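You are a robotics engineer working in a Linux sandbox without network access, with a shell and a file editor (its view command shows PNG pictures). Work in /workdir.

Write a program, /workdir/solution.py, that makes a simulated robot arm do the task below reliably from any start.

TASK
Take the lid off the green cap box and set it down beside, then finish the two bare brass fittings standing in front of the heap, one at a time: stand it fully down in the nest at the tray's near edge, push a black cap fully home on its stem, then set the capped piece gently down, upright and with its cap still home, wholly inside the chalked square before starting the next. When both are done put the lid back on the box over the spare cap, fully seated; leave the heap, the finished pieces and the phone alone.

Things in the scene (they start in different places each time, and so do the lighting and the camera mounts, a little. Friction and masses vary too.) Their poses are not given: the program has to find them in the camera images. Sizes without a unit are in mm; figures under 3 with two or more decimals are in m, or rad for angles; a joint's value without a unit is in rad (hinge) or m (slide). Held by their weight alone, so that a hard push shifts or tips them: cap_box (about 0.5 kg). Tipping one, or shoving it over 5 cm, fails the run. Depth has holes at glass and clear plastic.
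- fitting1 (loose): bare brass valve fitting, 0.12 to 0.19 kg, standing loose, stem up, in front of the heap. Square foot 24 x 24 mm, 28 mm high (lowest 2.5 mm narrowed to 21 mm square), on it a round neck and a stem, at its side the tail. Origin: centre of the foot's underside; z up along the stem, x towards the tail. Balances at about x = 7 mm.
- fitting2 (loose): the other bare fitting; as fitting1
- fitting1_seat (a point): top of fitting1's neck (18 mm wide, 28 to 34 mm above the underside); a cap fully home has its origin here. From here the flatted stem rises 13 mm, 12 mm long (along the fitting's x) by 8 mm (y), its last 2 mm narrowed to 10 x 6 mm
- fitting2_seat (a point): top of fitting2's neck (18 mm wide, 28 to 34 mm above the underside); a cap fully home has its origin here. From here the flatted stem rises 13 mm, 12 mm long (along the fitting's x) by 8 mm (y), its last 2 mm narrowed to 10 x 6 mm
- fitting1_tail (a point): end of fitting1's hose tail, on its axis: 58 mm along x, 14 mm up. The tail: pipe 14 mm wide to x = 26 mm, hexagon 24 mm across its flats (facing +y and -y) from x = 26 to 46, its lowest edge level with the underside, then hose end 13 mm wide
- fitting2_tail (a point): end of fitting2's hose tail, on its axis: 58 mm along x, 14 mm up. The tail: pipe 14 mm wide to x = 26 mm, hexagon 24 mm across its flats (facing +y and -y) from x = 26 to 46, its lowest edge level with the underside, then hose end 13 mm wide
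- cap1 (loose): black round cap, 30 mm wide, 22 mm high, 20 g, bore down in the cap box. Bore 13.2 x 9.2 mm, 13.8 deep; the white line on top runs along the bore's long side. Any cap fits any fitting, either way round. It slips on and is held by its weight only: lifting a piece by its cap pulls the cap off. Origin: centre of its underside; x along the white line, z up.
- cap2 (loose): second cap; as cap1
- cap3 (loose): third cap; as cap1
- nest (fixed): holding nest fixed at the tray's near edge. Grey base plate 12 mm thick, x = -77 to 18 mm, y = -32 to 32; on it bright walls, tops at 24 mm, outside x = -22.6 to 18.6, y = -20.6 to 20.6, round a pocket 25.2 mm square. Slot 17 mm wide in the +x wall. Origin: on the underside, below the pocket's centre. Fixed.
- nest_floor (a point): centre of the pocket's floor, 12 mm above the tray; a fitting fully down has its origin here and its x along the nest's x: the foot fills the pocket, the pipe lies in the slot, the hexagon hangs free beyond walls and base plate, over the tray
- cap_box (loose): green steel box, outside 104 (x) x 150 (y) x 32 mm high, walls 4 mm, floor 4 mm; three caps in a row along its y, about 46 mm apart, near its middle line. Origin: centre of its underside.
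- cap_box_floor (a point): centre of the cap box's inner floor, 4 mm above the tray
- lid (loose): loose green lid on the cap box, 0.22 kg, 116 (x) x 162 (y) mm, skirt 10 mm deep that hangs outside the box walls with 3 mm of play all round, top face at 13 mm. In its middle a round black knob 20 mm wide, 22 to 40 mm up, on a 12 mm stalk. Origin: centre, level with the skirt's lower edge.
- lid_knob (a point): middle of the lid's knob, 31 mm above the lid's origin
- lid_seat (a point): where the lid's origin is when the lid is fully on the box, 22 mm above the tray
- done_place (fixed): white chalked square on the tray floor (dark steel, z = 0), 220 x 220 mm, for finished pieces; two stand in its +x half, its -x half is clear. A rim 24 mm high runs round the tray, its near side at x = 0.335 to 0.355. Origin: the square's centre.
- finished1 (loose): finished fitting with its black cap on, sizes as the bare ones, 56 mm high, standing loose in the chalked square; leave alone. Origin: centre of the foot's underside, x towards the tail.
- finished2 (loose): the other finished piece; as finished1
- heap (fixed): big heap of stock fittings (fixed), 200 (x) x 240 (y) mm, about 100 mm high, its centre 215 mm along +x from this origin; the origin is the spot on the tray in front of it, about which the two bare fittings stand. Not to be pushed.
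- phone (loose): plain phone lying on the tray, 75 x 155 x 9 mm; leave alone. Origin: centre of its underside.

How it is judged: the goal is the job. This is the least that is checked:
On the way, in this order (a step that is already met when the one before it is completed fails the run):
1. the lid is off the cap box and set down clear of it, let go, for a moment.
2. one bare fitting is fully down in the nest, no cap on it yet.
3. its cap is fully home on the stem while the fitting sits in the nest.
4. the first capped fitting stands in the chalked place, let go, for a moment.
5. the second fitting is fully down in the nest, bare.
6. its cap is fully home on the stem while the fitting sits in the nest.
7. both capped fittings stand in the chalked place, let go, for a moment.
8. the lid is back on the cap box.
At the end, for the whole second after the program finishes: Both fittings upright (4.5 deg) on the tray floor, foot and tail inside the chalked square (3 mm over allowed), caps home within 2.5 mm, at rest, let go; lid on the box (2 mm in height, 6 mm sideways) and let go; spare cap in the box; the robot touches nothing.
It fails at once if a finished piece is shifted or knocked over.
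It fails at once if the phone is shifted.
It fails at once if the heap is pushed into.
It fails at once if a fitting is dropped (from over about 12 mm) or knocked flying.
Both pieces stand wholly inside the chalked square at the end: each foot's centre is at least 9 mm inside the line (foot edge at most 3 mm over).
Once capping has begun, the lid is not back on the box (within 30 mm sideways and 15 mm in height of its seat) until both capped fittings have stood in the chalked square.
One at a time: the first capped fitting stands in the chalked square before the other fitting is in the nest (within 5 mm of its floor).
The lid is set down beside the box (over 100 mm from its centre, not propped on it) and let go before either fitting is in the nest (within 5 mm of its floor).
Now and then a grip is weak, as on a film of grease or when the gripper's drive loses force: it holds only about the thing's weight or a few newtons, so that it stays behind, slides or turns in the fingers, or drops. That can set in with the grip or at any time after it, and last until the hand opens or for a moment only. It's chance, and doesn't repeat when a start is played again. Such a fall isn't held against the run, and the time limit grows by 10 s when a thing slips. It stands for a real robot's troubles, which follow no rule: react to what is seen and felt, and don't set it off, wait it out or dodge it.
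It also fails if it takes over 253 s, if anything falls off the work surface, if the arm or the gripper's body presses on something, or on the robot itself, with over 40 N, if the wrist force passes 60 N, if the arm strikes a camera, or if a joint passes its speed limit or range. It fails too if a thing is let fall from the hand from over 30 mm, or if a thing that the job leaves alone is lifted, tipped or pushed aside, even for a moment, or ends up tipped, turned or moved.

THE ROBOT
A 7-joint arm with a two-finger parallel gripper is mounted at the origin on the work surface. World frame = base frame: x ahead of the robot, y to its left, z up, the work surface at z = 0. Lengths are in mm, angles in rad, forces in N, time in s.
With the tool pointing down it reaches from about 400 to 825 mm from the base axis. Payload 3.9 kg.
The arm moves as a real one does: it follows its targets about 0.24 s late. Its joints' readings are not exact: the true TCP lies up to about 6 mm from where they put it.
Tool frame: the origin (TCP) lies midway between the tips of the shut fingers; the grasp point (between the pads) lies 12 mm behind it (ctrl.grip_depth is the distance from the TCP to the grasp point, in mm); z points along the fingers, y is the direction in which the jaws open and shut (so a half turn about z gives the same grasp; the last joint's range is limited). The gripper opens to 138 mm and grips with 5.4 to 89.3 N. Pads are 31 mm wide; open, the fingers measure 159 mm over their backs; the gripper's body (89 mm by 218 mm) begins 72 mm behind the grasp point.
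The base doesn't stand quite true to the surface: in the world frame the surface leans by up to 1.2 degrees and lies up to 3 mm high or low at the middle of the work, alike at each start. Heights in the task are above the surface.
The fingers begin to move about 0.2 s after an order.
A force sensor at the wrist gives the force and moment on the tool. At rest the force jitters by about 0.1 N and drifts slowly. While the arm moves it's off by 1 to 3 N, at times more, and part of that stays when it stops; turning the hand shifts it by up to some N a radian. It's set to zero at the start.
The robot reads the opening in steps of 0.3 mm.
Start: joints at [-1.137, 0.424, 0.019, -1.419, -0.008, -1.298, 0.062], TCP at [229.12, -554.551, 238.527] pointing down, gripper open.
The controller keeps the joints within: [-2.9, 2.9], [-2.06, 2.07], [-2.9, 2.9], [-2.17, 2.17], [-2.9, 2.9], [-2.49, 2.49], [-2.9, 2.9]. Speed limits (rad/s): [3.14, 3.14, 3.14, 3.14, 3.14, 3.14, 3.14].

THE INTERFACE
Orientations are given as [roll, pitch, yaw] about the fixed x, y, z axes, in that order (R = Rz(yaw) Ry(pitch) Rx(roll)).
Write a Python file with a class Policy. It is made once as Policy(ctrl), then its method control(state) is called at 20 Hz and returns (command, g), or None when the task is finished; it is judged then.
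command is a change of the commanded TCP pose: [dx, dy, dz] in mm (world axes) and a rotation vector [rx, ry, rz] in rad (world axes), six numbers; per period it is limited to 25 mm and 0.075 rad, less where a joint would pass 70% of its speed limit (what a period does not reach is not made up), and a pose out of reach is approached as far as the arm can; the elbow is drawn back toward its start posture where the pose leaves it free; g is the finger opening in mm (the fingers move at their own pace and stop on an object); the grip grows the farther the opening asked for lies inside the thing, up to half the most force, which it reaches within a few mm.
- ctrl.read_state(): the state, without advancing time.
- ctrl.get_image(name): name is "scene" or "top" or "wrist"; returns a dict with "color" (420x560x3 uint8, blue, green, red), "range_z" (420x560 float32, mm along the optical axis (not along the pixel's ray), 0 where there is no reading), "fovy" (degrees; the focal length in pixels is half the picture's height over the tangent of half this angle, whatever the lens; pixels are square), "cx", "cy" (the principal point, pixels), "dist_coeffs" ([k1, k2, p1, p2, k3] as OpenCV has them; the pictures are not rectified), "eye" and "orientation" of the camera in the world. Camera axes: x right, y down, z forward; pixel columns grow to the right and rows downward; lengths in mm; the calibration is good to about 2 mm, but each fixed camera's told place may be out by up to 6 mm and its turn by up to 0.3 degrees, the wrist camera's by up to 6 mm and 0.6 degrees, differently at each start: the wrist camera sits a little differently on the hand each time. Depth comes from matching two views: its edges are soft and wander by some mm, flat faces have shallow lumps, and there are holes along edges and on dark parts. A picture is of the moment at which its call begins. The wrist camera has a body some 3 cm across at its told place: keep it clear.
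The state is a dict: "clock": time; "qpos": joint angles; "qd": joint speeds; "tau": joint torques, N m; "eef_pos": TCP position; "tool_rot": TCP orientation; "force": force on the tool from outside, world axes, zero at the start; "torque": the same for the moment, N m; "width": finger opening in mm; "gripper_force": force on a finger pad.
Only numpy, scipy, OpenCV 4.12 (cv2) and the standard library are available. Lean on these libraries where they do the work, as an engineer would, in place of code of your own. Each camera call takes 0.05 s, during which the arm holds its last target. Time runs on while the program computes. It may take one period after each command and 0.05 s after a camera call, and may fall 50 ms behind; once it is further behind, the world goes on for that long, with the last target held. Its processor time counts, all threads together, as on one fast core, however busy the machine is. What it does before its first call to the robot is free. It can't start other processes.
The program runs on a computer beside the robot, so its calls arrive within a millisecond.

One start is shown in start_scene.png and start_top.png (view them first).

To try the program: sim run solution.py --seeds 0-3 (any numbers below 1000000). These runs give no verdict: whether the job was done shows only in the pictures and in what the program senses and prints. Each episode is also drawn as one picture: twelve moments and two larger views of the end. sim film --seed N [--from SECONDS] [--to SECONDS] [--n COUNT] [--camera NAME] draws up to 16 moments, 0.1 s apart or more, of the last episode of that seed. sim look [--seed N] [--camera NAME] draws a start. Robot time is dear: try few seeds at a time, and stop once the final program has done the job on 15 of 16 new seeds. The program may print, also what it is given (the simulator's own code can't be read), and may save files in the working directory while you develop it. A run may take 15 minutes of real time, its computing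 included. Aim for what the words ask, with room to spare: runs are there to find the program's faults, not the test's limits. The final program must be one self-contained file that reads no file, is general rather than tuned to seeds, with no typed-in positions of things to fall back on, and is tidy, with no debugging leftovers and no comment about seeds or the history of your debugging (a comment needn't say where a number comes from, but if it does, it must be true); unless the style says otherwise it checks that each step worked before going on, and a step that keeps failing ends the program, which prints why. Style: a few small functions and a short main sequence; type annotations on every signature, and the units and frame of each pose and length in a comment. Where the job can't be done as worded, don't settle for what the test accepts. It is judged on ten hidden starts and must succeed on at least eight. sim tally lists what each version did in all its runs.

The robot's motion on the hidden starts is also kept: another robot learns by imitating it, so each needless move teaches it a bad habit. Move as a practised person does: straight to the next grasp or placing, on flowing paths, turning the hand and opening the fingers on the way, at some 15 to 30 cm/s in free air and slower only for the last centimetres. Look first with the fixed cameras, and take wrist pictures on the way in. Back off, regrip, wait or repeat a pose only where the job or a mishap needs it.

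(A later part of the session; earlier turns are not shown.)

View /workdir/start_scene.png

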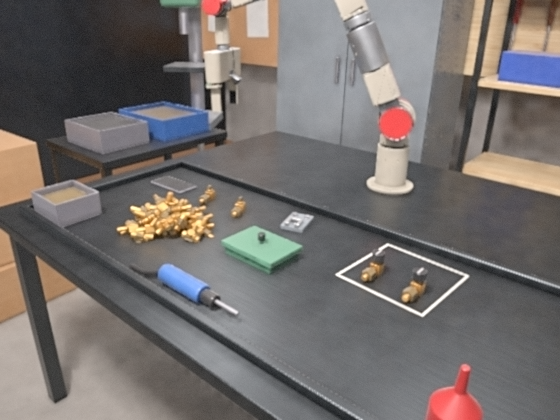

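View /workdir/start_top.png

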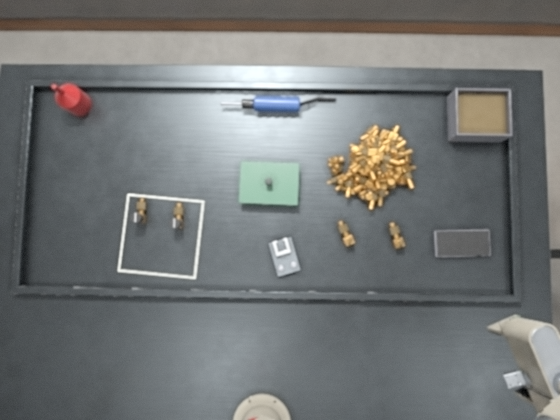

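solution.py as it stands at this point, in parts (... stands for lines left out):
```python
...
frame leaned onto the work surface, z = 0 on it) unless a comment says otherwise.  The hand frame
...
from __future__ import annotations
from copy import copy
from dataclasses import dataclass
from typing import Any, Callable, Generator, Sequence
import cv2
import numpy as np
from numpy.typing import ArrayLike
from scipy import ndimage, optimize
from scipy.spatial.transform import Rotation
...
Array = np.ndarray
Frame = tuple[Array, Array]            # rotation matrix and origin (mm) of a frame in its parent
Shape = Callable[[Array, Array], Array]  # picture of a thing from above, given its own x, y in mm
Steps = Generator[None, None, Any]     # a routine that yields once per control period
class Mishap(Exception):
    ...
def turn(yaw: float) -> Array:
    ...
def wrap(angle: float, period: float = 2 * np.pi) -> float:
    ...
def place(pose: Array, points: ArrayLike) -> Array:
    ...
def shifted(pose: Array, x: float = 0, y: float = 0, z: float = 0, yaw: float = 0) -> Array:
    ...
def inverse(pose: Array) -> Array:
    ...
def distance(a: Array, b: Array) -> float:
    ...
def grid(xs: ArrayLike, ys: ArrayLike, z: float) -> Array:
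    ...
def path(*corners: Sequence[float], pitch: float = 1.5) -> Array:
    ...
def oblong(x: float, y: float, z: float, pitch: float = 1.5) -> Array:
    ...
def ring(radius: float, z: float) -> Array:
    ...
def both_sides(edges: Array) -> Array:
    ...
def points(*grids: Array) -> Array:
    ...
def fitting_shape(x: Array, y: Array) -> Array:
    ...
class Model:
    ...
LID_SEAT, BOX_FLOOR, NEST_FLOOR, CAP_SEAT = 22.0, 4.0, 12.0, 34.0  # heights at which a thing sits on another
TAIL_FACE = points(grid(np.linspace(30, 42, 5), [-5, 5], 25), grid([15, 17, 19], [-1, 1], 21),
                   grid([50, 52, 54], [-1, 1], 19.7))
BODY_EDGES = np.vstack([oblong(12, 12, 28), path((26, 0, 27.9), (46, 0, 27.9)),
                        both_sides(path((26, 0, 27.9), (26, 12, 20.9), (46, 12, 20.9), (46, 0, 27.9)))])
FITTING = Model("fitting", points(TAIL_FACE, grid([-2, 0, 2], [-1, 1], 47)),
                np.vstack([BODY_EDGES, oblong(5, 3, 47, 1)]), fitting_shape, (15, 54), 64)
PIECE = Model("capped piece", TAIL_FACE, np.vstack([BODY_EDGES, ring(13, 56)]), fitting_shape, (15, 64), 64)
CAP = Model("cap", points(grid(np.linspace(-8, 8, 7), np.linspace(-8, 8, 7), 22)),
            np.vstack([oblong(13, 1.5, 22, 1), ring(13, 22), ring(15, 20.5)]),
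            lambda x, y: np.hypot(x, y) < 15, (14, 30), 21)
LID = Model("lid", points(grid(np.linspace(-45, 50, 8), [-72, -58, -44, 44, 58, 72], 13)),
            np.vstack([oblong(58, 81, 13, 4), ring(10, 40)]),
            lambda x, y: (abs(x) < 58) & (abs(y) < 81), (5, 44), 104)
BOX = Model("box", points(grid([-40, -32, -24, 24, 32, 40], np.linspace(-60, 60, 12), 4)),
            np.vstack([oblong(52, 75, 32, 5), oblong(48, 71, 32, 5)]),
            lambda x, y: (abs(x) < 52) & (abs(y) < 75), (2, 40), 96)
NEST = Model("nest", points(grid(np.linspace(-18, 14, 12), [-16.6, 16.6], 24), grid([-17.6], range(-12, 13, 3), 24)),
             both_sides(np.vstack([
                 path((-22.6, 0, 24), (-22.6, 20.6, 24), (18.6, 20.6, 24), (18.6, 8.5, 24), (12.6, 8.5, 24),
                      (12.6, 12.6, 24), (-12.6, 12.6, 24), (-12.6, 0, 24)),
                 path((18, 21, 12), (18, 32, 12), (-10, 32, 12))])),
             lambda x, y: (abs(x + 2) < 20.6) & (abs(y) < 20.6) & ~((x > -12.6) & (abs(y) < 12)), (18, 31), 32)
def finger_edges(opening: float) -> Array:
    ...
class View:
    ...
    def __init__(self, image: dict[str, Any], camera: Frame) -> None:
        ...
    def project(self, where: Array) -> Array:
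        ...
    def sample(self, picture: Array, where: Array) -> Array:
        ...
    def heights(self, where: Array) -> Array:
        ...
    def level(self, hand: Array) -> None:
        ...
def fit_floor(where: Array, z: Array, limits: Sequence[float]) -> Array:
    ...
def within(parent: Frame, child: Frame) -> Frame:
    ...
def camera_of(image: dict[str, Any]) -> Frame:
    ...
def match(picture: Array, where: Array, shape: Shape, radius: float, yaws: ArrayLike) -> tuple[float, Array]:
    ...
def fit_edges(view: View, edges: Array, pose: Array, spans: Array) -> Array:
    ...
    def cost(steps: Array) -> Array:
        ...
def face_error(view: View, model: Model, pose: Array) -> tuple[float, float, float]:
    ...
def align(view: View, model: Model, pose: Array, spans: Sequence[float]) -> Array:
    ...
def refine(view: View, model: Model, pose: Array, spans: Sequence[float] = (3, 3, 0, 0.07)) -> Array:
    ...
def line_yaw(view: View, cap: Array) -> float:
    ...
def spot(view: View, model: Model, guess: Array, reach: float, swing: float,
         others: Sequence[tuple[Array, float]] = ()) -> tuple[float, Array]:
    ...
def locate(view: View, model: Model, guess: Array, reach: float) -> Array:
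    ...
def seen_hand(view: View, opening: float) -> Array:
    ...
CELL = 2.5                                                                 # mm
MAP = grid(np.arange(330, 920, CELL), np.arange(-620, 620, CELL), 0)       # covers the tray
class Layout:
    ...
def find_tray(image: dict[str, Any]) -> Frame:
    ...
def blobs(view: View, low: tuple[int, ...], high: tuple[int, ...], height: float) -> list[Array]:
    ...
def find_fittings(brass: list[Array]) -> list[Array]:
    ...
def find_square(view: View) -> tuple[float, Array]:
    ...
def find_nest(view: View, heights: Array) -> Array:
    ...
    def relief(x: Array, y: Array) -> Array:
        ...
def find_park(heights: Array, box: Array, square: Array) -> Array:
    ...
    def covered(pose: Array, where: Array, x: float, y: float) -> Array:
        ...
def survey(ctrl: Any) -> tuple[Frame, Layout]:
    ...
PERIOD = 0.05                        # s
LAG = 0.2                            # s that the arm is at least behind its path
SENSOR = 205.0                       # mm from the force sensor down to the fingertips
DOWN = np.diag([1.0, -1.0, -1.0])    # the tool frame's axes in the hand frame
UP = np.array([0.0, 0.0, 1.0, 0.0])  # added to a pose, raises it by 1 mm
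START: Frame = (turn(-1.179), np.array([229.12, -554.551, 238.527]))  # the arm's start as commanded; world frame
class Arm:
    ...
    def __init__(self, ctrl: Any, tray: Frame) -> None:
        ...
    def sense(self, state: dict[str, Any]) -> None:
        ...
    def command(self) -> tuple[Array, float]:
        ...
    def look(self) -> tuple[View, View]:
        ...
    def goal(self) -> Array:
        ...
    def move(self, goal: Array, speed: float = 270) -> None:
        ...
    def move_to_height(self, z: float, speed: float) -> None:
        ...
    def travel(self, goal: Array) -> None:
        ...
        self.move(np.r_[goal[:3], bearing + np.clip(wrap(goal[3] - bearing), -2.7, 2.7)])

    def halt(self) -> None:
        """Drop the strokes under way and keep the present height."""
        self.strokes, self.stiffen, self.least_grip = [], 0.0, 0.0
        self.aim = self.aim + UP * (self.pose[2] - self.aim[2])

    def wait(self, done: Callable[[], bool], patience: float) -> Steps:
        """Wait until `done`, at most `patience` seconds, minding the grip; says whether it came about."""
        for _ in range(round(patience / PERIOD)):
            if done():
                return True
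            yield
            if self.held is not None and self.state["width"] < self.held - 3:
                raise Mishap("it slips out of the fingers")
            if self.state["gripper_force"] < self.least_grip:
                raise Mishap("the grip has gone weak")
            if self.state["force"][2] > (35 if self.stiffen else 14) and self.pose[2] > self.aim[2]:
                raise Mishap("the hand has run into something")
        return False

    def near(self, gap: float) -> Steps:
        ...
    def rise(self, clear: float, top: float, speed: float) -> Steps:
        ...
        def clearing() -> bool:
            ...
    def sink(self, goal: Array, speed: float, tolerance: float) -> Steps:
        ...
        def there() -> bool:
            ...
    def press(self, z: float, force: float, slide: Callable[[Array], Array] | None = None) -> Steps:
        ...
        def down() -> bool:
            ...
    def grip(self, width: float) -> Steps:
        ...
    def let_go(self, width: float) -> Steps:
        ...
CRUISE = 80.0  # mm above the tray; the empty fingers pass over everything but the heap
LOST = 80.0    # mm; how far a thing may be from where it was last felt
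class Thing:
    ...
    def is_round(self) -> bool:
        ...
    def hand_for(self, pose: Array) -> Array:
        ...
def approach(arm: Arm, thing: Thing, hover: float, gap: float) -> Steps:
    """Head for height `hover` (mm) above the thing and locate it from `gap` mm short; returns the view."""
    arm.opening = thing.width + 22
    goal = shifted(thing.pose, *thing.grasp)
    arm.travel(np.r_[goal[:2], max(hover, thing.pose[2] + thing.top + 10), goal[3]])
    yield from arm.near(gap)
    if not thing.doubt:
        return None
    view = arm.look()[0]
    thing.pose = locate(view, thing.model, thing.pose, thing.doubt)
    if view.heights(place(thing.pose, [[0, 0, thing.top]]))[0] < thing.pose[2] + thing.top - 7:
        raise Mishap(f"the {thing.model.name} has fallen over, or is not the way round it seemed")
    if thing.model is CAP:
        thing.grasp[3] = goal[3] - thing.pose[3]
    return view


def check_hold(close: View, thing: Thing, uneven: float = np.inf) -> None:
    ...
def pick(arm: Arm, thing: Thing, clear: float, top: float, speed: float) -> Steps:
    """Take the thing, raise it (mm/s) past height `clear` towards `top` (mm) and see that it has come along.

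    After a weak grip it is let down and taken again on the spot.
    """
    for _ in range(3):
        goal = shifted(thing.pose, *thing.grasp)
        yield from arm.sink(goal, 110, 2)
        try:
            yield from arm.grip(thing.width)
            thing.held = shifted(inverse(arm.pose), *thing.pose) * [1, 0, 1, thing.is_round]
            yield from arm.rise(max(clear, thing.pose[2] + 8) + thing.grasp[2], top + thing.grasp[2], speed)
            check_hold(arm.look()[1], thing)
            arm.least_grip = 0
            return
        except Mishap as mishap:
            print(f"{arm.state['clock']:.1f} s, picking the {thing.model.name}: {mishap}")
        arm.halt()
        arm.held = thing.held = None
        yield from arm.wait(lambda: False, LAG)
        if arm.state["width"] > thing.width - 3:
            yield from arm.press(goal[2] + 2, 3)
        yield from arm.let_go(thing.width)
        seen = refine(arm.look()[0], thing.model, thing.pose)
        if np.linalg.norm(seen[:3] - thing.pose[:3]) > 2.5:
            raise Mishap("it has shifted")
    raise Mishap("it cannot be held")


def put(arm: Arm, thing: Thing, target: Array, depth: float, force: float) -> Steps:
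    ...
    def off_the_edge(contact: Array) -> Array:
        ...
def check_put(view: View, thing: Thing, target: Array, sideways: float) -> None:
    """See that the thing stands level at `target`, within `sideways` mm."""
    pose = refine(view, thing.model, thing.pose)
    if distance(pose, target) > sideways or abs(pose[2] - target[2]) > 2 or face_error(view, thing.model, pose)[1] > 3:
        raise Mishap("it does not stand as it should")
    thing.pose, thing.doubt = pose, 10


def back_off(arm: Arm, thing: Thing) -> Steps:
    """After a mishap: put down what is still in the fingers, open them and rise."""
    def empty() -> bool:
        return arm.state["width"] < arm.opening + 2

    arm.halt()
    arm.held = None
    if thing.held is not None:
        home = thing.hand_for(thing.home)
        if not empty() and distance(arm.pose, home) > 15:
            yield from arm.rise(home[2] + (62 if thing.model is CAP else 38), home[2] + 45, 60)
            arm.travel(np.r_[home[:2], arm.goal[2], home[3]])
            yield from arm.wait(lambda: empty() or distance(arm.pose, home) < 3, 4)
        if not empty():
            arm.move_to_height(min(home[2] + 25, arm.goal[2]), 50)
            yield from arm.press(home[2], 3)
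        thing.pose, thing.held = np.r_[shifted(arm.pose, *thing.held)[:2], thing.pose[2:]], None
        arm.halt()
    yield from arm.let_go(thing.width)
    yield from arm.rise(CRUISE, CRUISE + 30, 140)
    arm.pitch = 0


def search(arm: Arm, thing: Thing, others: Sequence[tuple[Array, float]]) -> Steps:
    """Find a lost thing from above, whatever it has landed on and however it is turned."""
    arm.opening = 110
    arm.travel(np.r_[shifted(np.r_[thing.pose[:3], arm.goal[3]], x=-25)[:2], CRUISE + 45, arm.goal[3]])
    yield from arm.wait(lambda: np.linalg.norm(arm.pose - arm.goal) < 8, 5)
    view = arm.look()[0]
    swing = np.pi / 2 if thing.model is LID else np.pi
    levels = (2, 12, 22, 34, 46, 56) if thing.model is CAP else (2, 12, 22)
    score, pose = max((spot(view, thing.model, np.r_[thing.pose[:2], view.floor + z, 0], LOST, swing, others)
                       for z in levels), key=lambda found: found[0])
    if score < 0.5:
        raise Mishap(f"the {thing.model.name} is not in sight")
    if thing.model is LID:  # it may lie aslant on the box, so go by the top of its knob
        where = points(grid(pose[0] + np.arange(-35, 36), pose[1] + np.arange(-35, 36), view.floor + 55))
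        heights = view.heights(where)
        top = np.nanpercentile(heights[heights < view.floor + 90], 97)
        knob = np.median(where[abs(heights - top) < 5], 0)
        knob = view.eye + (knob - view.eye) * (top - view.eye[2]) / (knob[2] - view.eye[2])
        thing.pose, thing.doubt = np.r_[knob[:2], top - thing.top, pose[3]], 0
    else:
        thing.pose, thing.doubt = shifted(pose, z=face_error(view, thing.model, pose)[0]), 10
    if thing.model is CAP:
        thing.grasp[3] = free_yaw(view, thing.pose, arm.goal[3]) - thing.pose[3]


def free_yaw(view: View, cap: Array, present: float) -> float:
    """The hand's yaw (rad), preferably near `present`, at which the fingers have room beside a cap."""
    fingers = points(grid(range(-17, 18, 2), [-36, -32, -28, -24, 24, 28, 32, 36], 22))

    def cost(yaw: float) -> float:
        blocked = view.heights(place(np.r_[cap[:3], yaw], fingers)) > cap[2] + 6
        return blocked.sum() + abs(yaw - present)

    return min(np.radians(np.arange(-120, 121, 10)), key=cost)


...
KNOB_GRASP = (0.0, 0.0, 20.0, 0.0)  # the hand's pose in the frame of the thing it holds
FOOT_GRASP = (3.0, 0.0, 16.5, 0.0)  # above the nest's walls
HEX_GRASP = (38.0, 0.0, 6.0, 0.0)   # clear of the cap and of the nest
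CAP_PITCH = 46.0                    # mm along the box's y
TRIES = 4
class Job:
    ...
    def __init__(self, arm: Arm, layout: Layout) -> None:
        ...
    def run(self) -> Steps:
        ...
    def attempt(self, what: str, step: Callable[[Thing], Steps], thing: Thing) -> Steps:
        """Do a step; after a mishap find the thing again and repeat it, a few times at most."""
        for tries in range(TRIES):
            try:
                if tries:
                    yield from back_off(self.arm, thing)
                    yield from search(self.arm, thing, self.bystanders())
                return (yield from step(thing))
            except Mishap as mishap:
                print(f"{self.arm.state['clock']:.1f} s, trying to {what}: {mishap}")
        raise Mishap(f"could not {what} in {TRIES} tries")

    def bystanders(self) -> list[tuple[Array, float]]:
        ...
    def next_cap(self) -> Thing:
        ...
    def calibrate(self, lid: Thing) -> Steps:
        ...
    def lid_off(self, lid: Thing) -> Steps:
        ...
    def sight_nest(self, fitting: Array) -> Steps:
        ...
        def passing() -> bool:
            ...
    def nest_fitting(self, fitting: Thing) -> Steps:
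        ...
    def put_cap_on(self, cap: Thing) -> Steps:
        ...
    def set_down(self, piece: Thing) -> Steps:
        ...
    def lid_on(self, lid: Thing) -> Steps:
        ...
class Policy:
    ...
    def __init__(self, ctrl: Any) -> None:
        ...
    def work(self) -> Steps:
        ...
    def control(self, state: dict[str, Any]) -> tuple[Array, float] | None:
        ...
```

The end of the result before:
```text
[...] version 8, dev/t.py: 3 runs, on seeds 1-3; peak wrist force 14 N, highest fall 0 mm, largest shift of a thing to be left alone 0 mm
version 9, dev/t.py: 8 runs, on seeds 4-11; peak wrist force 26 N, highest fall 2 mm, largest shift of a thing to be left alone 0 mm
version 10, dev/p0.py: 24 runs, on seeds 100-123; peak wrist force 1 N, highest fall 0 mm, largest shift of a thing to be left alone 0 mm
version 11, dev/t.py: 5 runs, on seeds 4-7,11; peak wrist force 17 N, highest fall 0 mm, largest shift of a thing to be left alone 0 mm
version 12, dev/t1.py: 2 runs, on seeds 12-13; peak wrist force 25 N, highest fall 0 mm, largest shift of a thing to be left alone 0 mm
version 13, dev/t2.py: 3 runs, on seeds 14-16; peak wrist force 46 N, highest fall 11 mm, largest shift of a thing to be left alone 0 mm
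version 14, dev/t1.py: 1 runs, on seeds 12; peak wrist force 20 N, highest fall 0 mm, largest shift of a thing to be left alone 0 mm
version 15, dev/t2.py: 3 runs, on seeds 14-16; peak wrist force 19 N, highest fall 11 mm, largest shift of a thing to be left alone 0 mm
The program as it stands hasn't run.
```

```bash
cd /workdir && sed -n 266,283p solution.py; cat dev/show.py dev/ims.py dev/lib.py; ls -t dev | head
```

```text
                                   loss="cauchy").x
    return float(np.median(error)), float(np.ptp(terms @ plane)), float(plane[0])


def align(view: View, model: Model, pose: Array, spans: Sequence[float]) -> Array:
    """fit_edges() with those of the model's edges that nothing hides."""
    at = place(pose, model.edges[:, :3])
    hidden = view.heights(at) > at[:, 2] + 7
    if (~hidden).sum() < 20:
        raise Mishap(f"the {model.name} is hidden")
    return fit_edges(view, model.edges[~hidden], pose, np.array(spans))


def refine(view: View, model: Model, pose: Array, spans: Sequence[float] = (3, 3, 0, 0.07)) -> Array:
    """A nearly right pose made exact: height from depth, the rest from edges within `spans` (mm, rad)."""
    for scale in (1, 0.35):
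        pose = align(view, model, shifted(pose, z=face_error(view, model, pose)[0]), scale * np.array(spans))
    return pose
import pickle,sys,cv2,numpy as np
np.set_printoptions(precision=1,suppress=True,linewidth=200)
d=pickle.load(open(f'dev/r{sys.argv[1]}.pkl','rb'))
if len(sys.argv)>3:
    a,b=map(float,sys.argv[2:4]); k=int(sys.argv[4]) if len(sys.argv)>4 else 1
    for st,aim,p,tr,g in [l for l in d['log'] if a<=l[0]['clock']<=b][::k]:
        print('%.2f'%st['clock'],aim*[1,1,1,57.3],'z %.1f'%p[2],(p-aim)*[1,1,1,57.3],tr[:2],'F',st['force'],'M',st['torque']*10,'%.1f %.0f'%(st['width'],st['gripper_force']))
else:
    T=[]
    for n,col,uv,p in d['fits']:
        half=int(np.clip(np.ptp(uv,axis=0).max()/2+22,45,200)); c=np.clip((uv.min(0)/2+uv.max(0)/2).astype(int)-half,0,[560-2*half,420-2*half])
        im=cv2.resize(col[c[1]:c[1]+2*half,c[0]:c[0]+2*half],(320,320),interpolation=cv2.INTER_CUBIC); k=160/half
        for q in (uv-c+.5)*k-.5: cv2.circle(im,tuple(np.round(q).astype(int)),1,(0,0,255),-1)
        cv2.putText(im,f'{len(T)} {n}',(3,15),0,.5,(0,255,255)); T.append(im)
    T+=[T[0]*0]*(-len(T)%6)
    cv2.imwrite('dev/a.png',np.vstack([np.hstack(T[i:i+6]) for i in range(0,len(T),6)]))
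import pickle,sys,cv2,numpy as np
T=[]
for a in sys.argv[1:]:
    tag,lo,hi=a.split(':')
    for n,st,im in pickle.load(open(f'dev/r{tag}.pkl','rb'))['ims']:
        if float(lo)<=st['clock']<=float(hi):
            c=im['color'].copy(); cv2.putText(c,f"{tag} {st['clock']:.1f} {st['eef_pos'].round()}",(5,400),0,.7,(0,255,0)); T.append(c[:420])
T+=[T[0]*0]*(-len(T)%3)
cv2.imwrite('dev/b.png',np.vstack([np.hstack(T[k:k+3]) for k in range(0,len(T),3)]))
exec(open('solution.py').read())
import pickle,time,sys,dataclasses
np.set_printoptions(precision=2,suppress=True,linewidth=200)
def load(tag):
    d=pickle.load(open(f'dev/r{tag}.pkl','rb'))
    for n,st,im in d['ims']:
        if im['range_z'].dtype=='u2': im['range_z']=im['range_z'].astype('f4')/20
    return d
def views(d):
    out=[]
    for n,st,im in d['ims']:
        if n!='wrist': continue
        hand=(Rotation.from_euler('xyz',st['tool_rot']).as_matrix()@DOWN,st['eef_pos']); c=d['cal']
        m=within((turn(c[3]),c[:3]),within(hand,camera_of(im))); ax,o=within(d['tray'],hand)
        out.append((st,View(im,(ax@m[0],ax@m[1]+o)),View(im,m),np.r_[o,np.arctan2(ax[1,0],ax[0,0])],im))
    return out
b.png
r41270.pkl
r43393.pkl
r65109.pkl
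r52506.pkl
t2.py
t1.py
v2.py
a.png
v.py
```

```bash
cd /workdir && python3 - <<'E'
s=open('solution.py').read()
def rep(a,b):
    global s
    assert s.count(a)==1,(s.count(a),a); s=s.replace(a,b)
rep("and self.pose[2] > self.aim[2]:","and self.pose[2] > self.aim[2] + 3:")
rep('''    def wait(self, done''','''    def stop(self) -> Steps:
        """Halt after a mishap, no longer counting on the grip, and let the arm come to rest."""
        self.halt()
        self.held = None
        for _ in range(round(1.5 * LAG / PERIOD)):
            yield

    def wait(self, done''')
rep('''        arm.halt()
        arm.held = thing.held = None
        yield from arm.wait(lambda: False, LAG)
''','''        thing.held = None
        yield from arm.stop()
''')
rep('''    arm.halt()
    arm.held = None
    if thing.held is not None:''','''    yield from arm.stop()
    if thing.held is not None:''')
rep("(62 if thing.model is CAP else 38), home[2] + 45, 60)","(62 if thing.is_round else 38), home[2] + 45, 60)")
rep('''    if not thing.doubt:
        return None
''','''    if not thing.doubt:
        return None
''')
rep('''    """Find a lost thing from above, whatever it has landed on and however it is turned."""''',
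    '''    """Find a lost thing from above, whatever it has landed on and however it is turned; returns the view."""''')
a=s.index("    if thing.model is LID:  # it may lie aslant"); b=s.index("def free_yaw")
s=s[:a]+'''    thing.pose, thing.doubt = pose, 10
    if thing.model is CAP:
        thing.grasp[3] = free_yaw(view, pose, arm.goal[3]) - pose[3]
    return view


def lay_flat(arm: Arm, lid: Thing, view: View) -> Steps:
    """Take a lid that lies aslant, going by the top of its knob, and lay it down at its home."""
    where = points(grid(lid.pose[0] + np.arange(-35, 36), lid.pose[1] + np.arange(-35, 36), view.floor + 55))
    heights = view.heights(where)
    top = np.nanpercentile(heights[heights < view.floor + 90], 97)
    knob = np.median(where[abs(heights - top) < 5], 0)
    lid.pose[:3] = view.eye + (knob - view.eye) * (top - view.eye[2]) / (knob[2] - view.eye[2]) - [0, 0, lid.top]
    lid.doubt = 0
    yield from approach(arm, lid, CRUISE, 20)
    yield from arm.sink(shifted(lid.pose, *lid.grasp), 110, 2)
    yield from arm.grip(lid.width)
    lid.held = shifted(inverse(arm.pose), *lid.pose)
    yield from back_off(arm, lid)


def recover(arm: Arm, thing: Thing, others: Sequence[tuple[Array, float]]) -> Steps:
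    """After a mishap: free the hand and find the thing again, taking none of `others` for it."""
    yield from back_off(arm, thing)
    view = yield from search(arm, thing, others)
    if thing.model is LID and not lies_level(view, LID, thing.pose):
        yield from lay_flat(arm, thing, view)
        view = yield from search(arm, thing, others)
    thing.pose[2] += face_error(view, thing.model, thing.pose)[0]


'''+s[b:]
rep('''def align(view''','''def lies_level(view: View, model: Model, pose: Array) -> bool:
    """Whether the thing's face is seen about where `pose` says, and level."""
    try:
        return face_error(view, model, pose)[1] < 4
    except Mishap:
        return False


def align(view''')
rep('''                    yield from back_off(self.arm, thing)
                    yield from search(self.arm, thing, self.bystanders())
''','''                    yield from recover(self.arm, thing, self.bystanders())
''')
open('solution.py','w').write(s)
E
cat solution.py dev/wrap.py dev/f2.py > dev/t2.py; sim run dev/t2.py --seeds 14-16 | grep -v drawn
```

```text
seed 14: ran (34.58 s, 0.43 s of it while the program computed)
  peaks (forces smoothed over 0.04 s; joint_speed as a share of its limit): {'wrist_N': 5.43, 'joint_speed': 0.4}
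  printed:
    DROP lid 6.4 69.0
    6.7 s, trying to take the lid off: the lid is not where it should be
      blocked 14.1 10.574240715877448
    17.8 s, picking the lid: the grip has gone weak
      held lid [  2.61   0.   -16.76   0.  ] [-0.01  1.81  0.01]
      held lid [  2.61   0.   -17.08   0.  ] [-0.    2.11  0.01]
    DROP fitting 27.6 69.0
    28.0 s, trying to nest the fitting: it slips out of the fingers
    31.4 s, trying to nest the fitting: the fitting has fallen over, or is not the way round it seemed
    32.5 s, trying to nest the fitting: the fitting has fallen over, or is not the way round it seemed
    33.2 s, trying to nest the fitting: the fitting has fallen over, or is not the way round it seemed
    Giving up: could not nest the fitting in 4 tries.
      weak (17.8, 19) (18.65, 18) 18
    tag 65109
seed 15: ran (45.41 s, 0.41 s of it while the program computed)
  peaks (forces smoothed over 0.04 s; joint_speed as a share of its limit): {'wrist_N': 5.66, 'joint_speed': 0.39}
  printed:
    DROP lid 8.5 100.0
    8.8 s, trying to take the lid off: the lid is not where it should be
      blocked 16.1 10.52616335375416
    19.8 s, picking the lid: the grip has gone weak
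    DROP fitting 29.8 100.0
    30.2 s, trying to nest the fitting: it slips out of the fingers
    33.8 s, trying to nest the fitting: the fitting has fallen over, or is not the way round it seemed
    38.9 s, trying to nest the fitting: the fitting has fallen over, or is not the way round it seemed
    44.0 s, trying to nest the fitting: the fitting has fallen over, or is not the way round it seemed
    Giving up: could not nest the fitting in 4 tries.
      weak (19.8, 18) (20.65, 17) 18
    tag 41270
seed 16: ran (61.55 s, 0.35 s of it while the program computed)
  peaks (forces smoothed over 0.04 s; joint_speed as a share of its limit): {'wrist_N': 11.59, 'joint_speed': 0.39}
  printed:
    DROP lid 6.6 54.0
    7.1 s, trying to take the lid off: it slips out of the fingers
      blocked 14.7 9.570762720563536
    DROP fitting 26.4 54.0
    26.8 s, trying to nest the fitting: it slips out of the fingers
    30.8 s, trying to nest the fitting: the fitting has fallen over, or is not the way round it seemed
    DROP cap 44.4 54.0
    44.8 s, trying to cap the fitting: it slips out of the fingers
    49.6 s, picking the cap: the grip is wrong: 23 mm, 0 N
    50.2 s, trying to cap the fitting: it has shifted
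    54.5 s, picking the cap: the grip is wrong: 23 mm, 0 N
    55.2 s, trying to cap the fitting: it has shifted
    59.5 s, picking the cap: the grip is wrong: 23 mm, 0 N
    60.1 s, trying to cap the fitting: it has shifted
    Giving up: could not cap the fitting in 4 tries.
      weak (38.45, 37) (60.0, 0) 91
    tag 43393
3 run
```

```bash
cd /workdir && python3 dev/ims.py 65109:27.9:32 41270:30:35 43393:28:37 43393:44:51
```

View /workdir/dev/b.png

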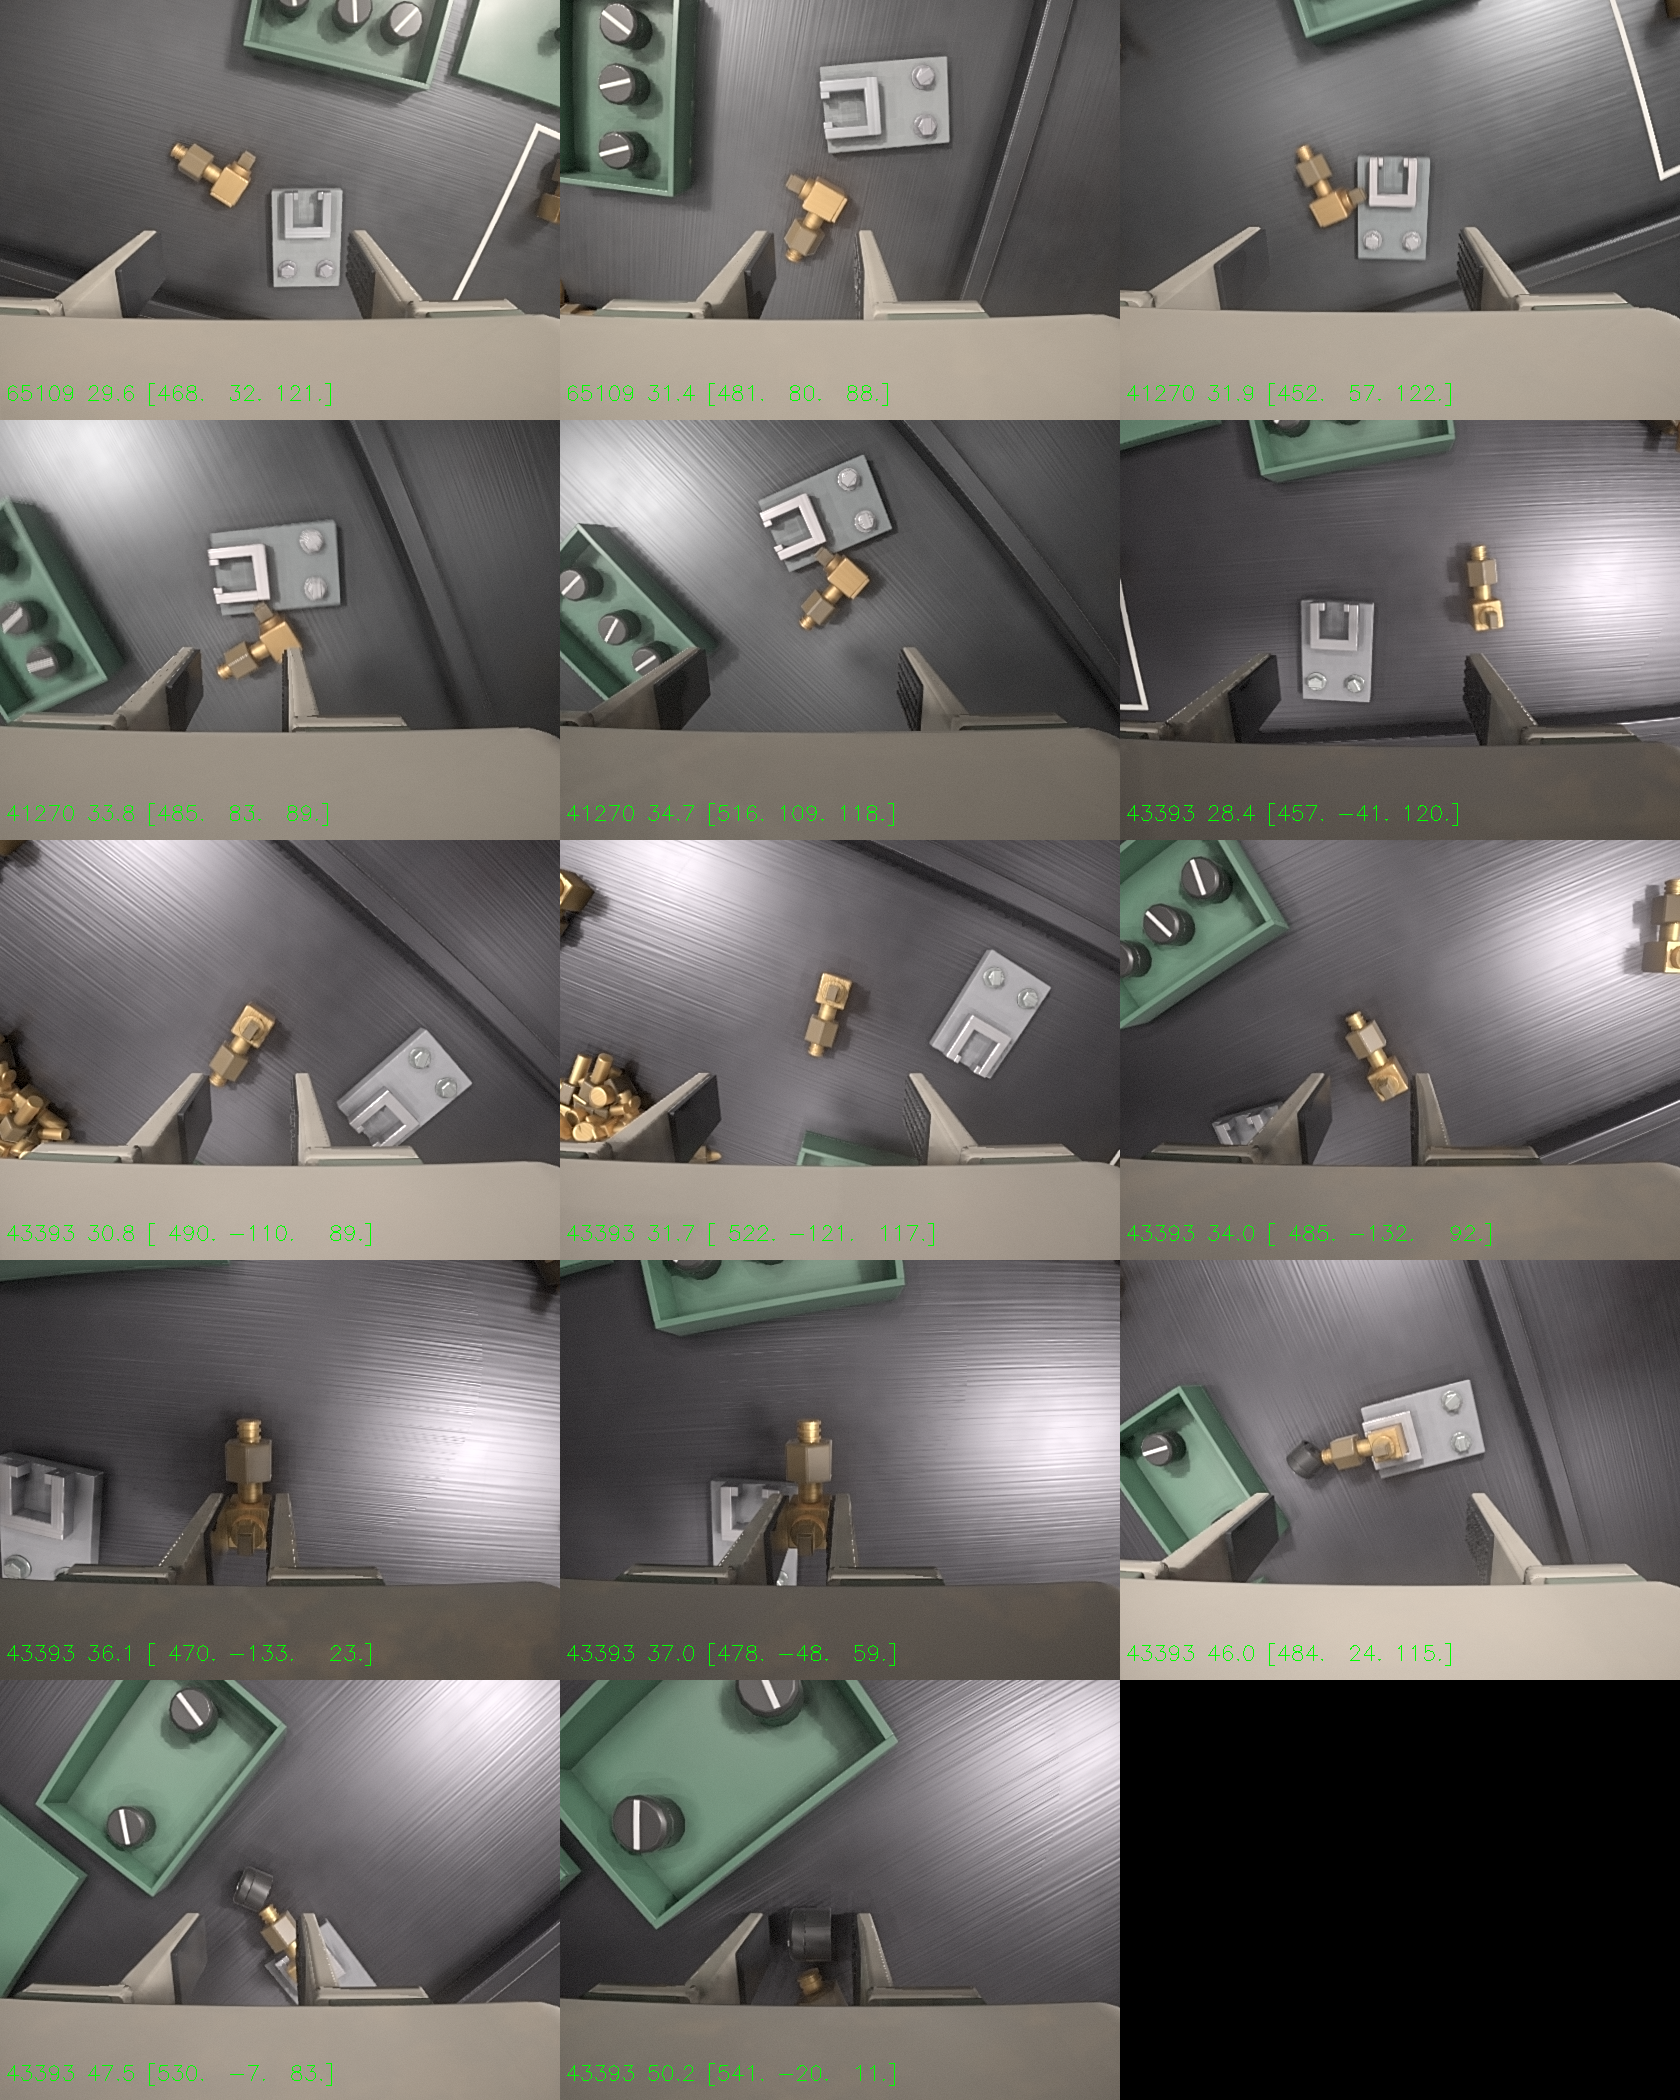

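```bash
cd /workdir && cat > dev/weak.py <<'E'
import pickle,glob,numpy as np,os
ng=0
for f in sorted(glob.glob('dev/r*.pkl'),key=os.path.getmtime):
    try: L=pickle.load(open(f,'rb'))['log']
    except Exception as e: continue
    if len(L)<100: continue
    t=np.array([l[0]['clock'] for l in L]); g=np.array([l[0]['gripper_force'] for l in L]); w=np.array([l[0]['width'] for l in L]); op=np.array([l[4] for l in L]); P=np.array([l[2] for l in L])
    closed=op<26; st=np.flatnonzero(closed[1:]&~closed[:-1])+1; out=[]
    for s in st:
        e=s+np.argmax(~closed[s:]) if (~closed[s:]).any() else len(t)
        c=s+np.argmax(g[s:e]>0); ng+=1
        k=np.flatnonzero(g[c+2:e]<40)+c+2
        if len(k): out.append('w%.0f on %.2f len %.2f/%.2f min %.1f med %.1f dz %.0f dxy %.0f'%(w[c],t[k[0]]-t[c],t[k[-1]]-t[k[0]],t[e-1]-t[k[0]],g[k].min(),np.median(g[k]),P[k[0],2]-P[c,2],np.hypot(*(P[k[0],:2]-P[c,:2]))))
    print(f,len(st),'%.0f'%t[-1],out)
print(ng)
E
python3 dev/weak.py
```

```text
dev/r51712.pkl 7 56 ['w24 on 0.75 len 0.00/1.95 min 16.5 med 16.5 dz 20 dxy 7']
dev/r58295.pkl 8 68 []
dev/r33025.pkl 8 68 []
dev/r44199.pkl 8 69 []
dev/r64388.pkl 9 70 ['w19 on 0.20 len 0.45/0.45 min 16.6 med 16.6 dz -0 dxy 0']
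dev/r70673.pkl 8 68 []
dev/r44224.pkl 9 73 ['w24 on 0.25 len 0.30/3.90 min 38.9 med 38.9 dz -1 dxy 0', 'w24 on 0.20 len 0.50/0.50 min 0.1 med 4.4 dz 0 dxy 0']
dev/r35557.pkl 8 67 []
dev/r44934.pkl 8 67 []
dev/r32353.pkl 8 66 ['w24 on 0.20 len 0.35/3.10 min 35.8 med 35.9 dz -0 dxy 0']
dev/r71771.pkl 9 70 ['w24 on 0.75 len 3.65/3.65 min 21.1 med 21.1 dz 18 dxy 5', 'w19 on 0.20 len 0.55/0.55 min 25.2 med 25.2 dz -0 dxy 0']
dev/r40740.pkl 9 69 ['w29 on 0.25 len 0.10/0.25 min 1.5 med 4.4 dz 1 dxy 0']
dev/r68891.pkl 11 93 ['w24 on 0.20 len 0.45/0.45 min 6.4 med 6.4 dz -0 dxy 1', 'w29 on 0.15 len 0.20/0.20 min 1.7 med 2.0 dz -0 dxy 0']
dev/r52506.pkl 11 96 ['w24 on 0.20 len 0.15/0.15 min 4.3 med 4.6 dz -1 dxy 0', 'w19 on 0.65 len 2.05/2.05 min 30.9 med 30.9 dz 19 dxy 3']
dev/r65109.pkl 5 33 ['w19 on 1.50 len 0.40/0.40 min 0.0 med 0.0 dz 27 dxy 120', 'w19 on 0.20 len 0.65/0.65 min 17.9 med 17.9 dz -0 dxy 0', 'w24 on 1.50 len 0.45/0.45 min 0.0 med 0.0 dz 40 dxy 114']
dev/r41270.pkl 5 44 ['w25 on 1.60 len 0.35/0.35 min 0.0 med 0.0 dz 26 dxy 143', 'w42 on 0.10 len 0.00/3.65 min 0.0 med 0.0 dz -0 dxy 0', 'w19 on 0.20 len 0.65/0.65 min 16.6 med 16.6 dz -0 dxy 0', 'w24 on 1.60 len 0.45/0.45 min 0.0 med 0.0 dz 41 dxy 138']
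dev/r43393.pkl 9 60 ['w19 on 1.40 len 0.45/0.45 min 0.0 med 0.0 dz 29 dxy 90', 'w24 on 1.40 len 0.45/0.45 min 0.0 med 0.0 dz 42 dxy 88', 'w24 on 2.80 len 0.95/0.95 min 37.2 med 37.2 dz 27 dxy 131', 'w29 on 1.45 len 0.45/0.45 min 0.0 med 0.0 dz 66 dxy 79', 'w46 on 0.10 len 0.90/0.90 min 0.0 med 0.0 dz -0 dxy 0', 'w24 on 0.10 len 0.75/0.75 min 0.0 med 0.0 dz -0 dxy 0', 'w24 on 0.10 len 0.75/0.75 min 0.0 med 0.0 dz -0 dxy 0']
140
```

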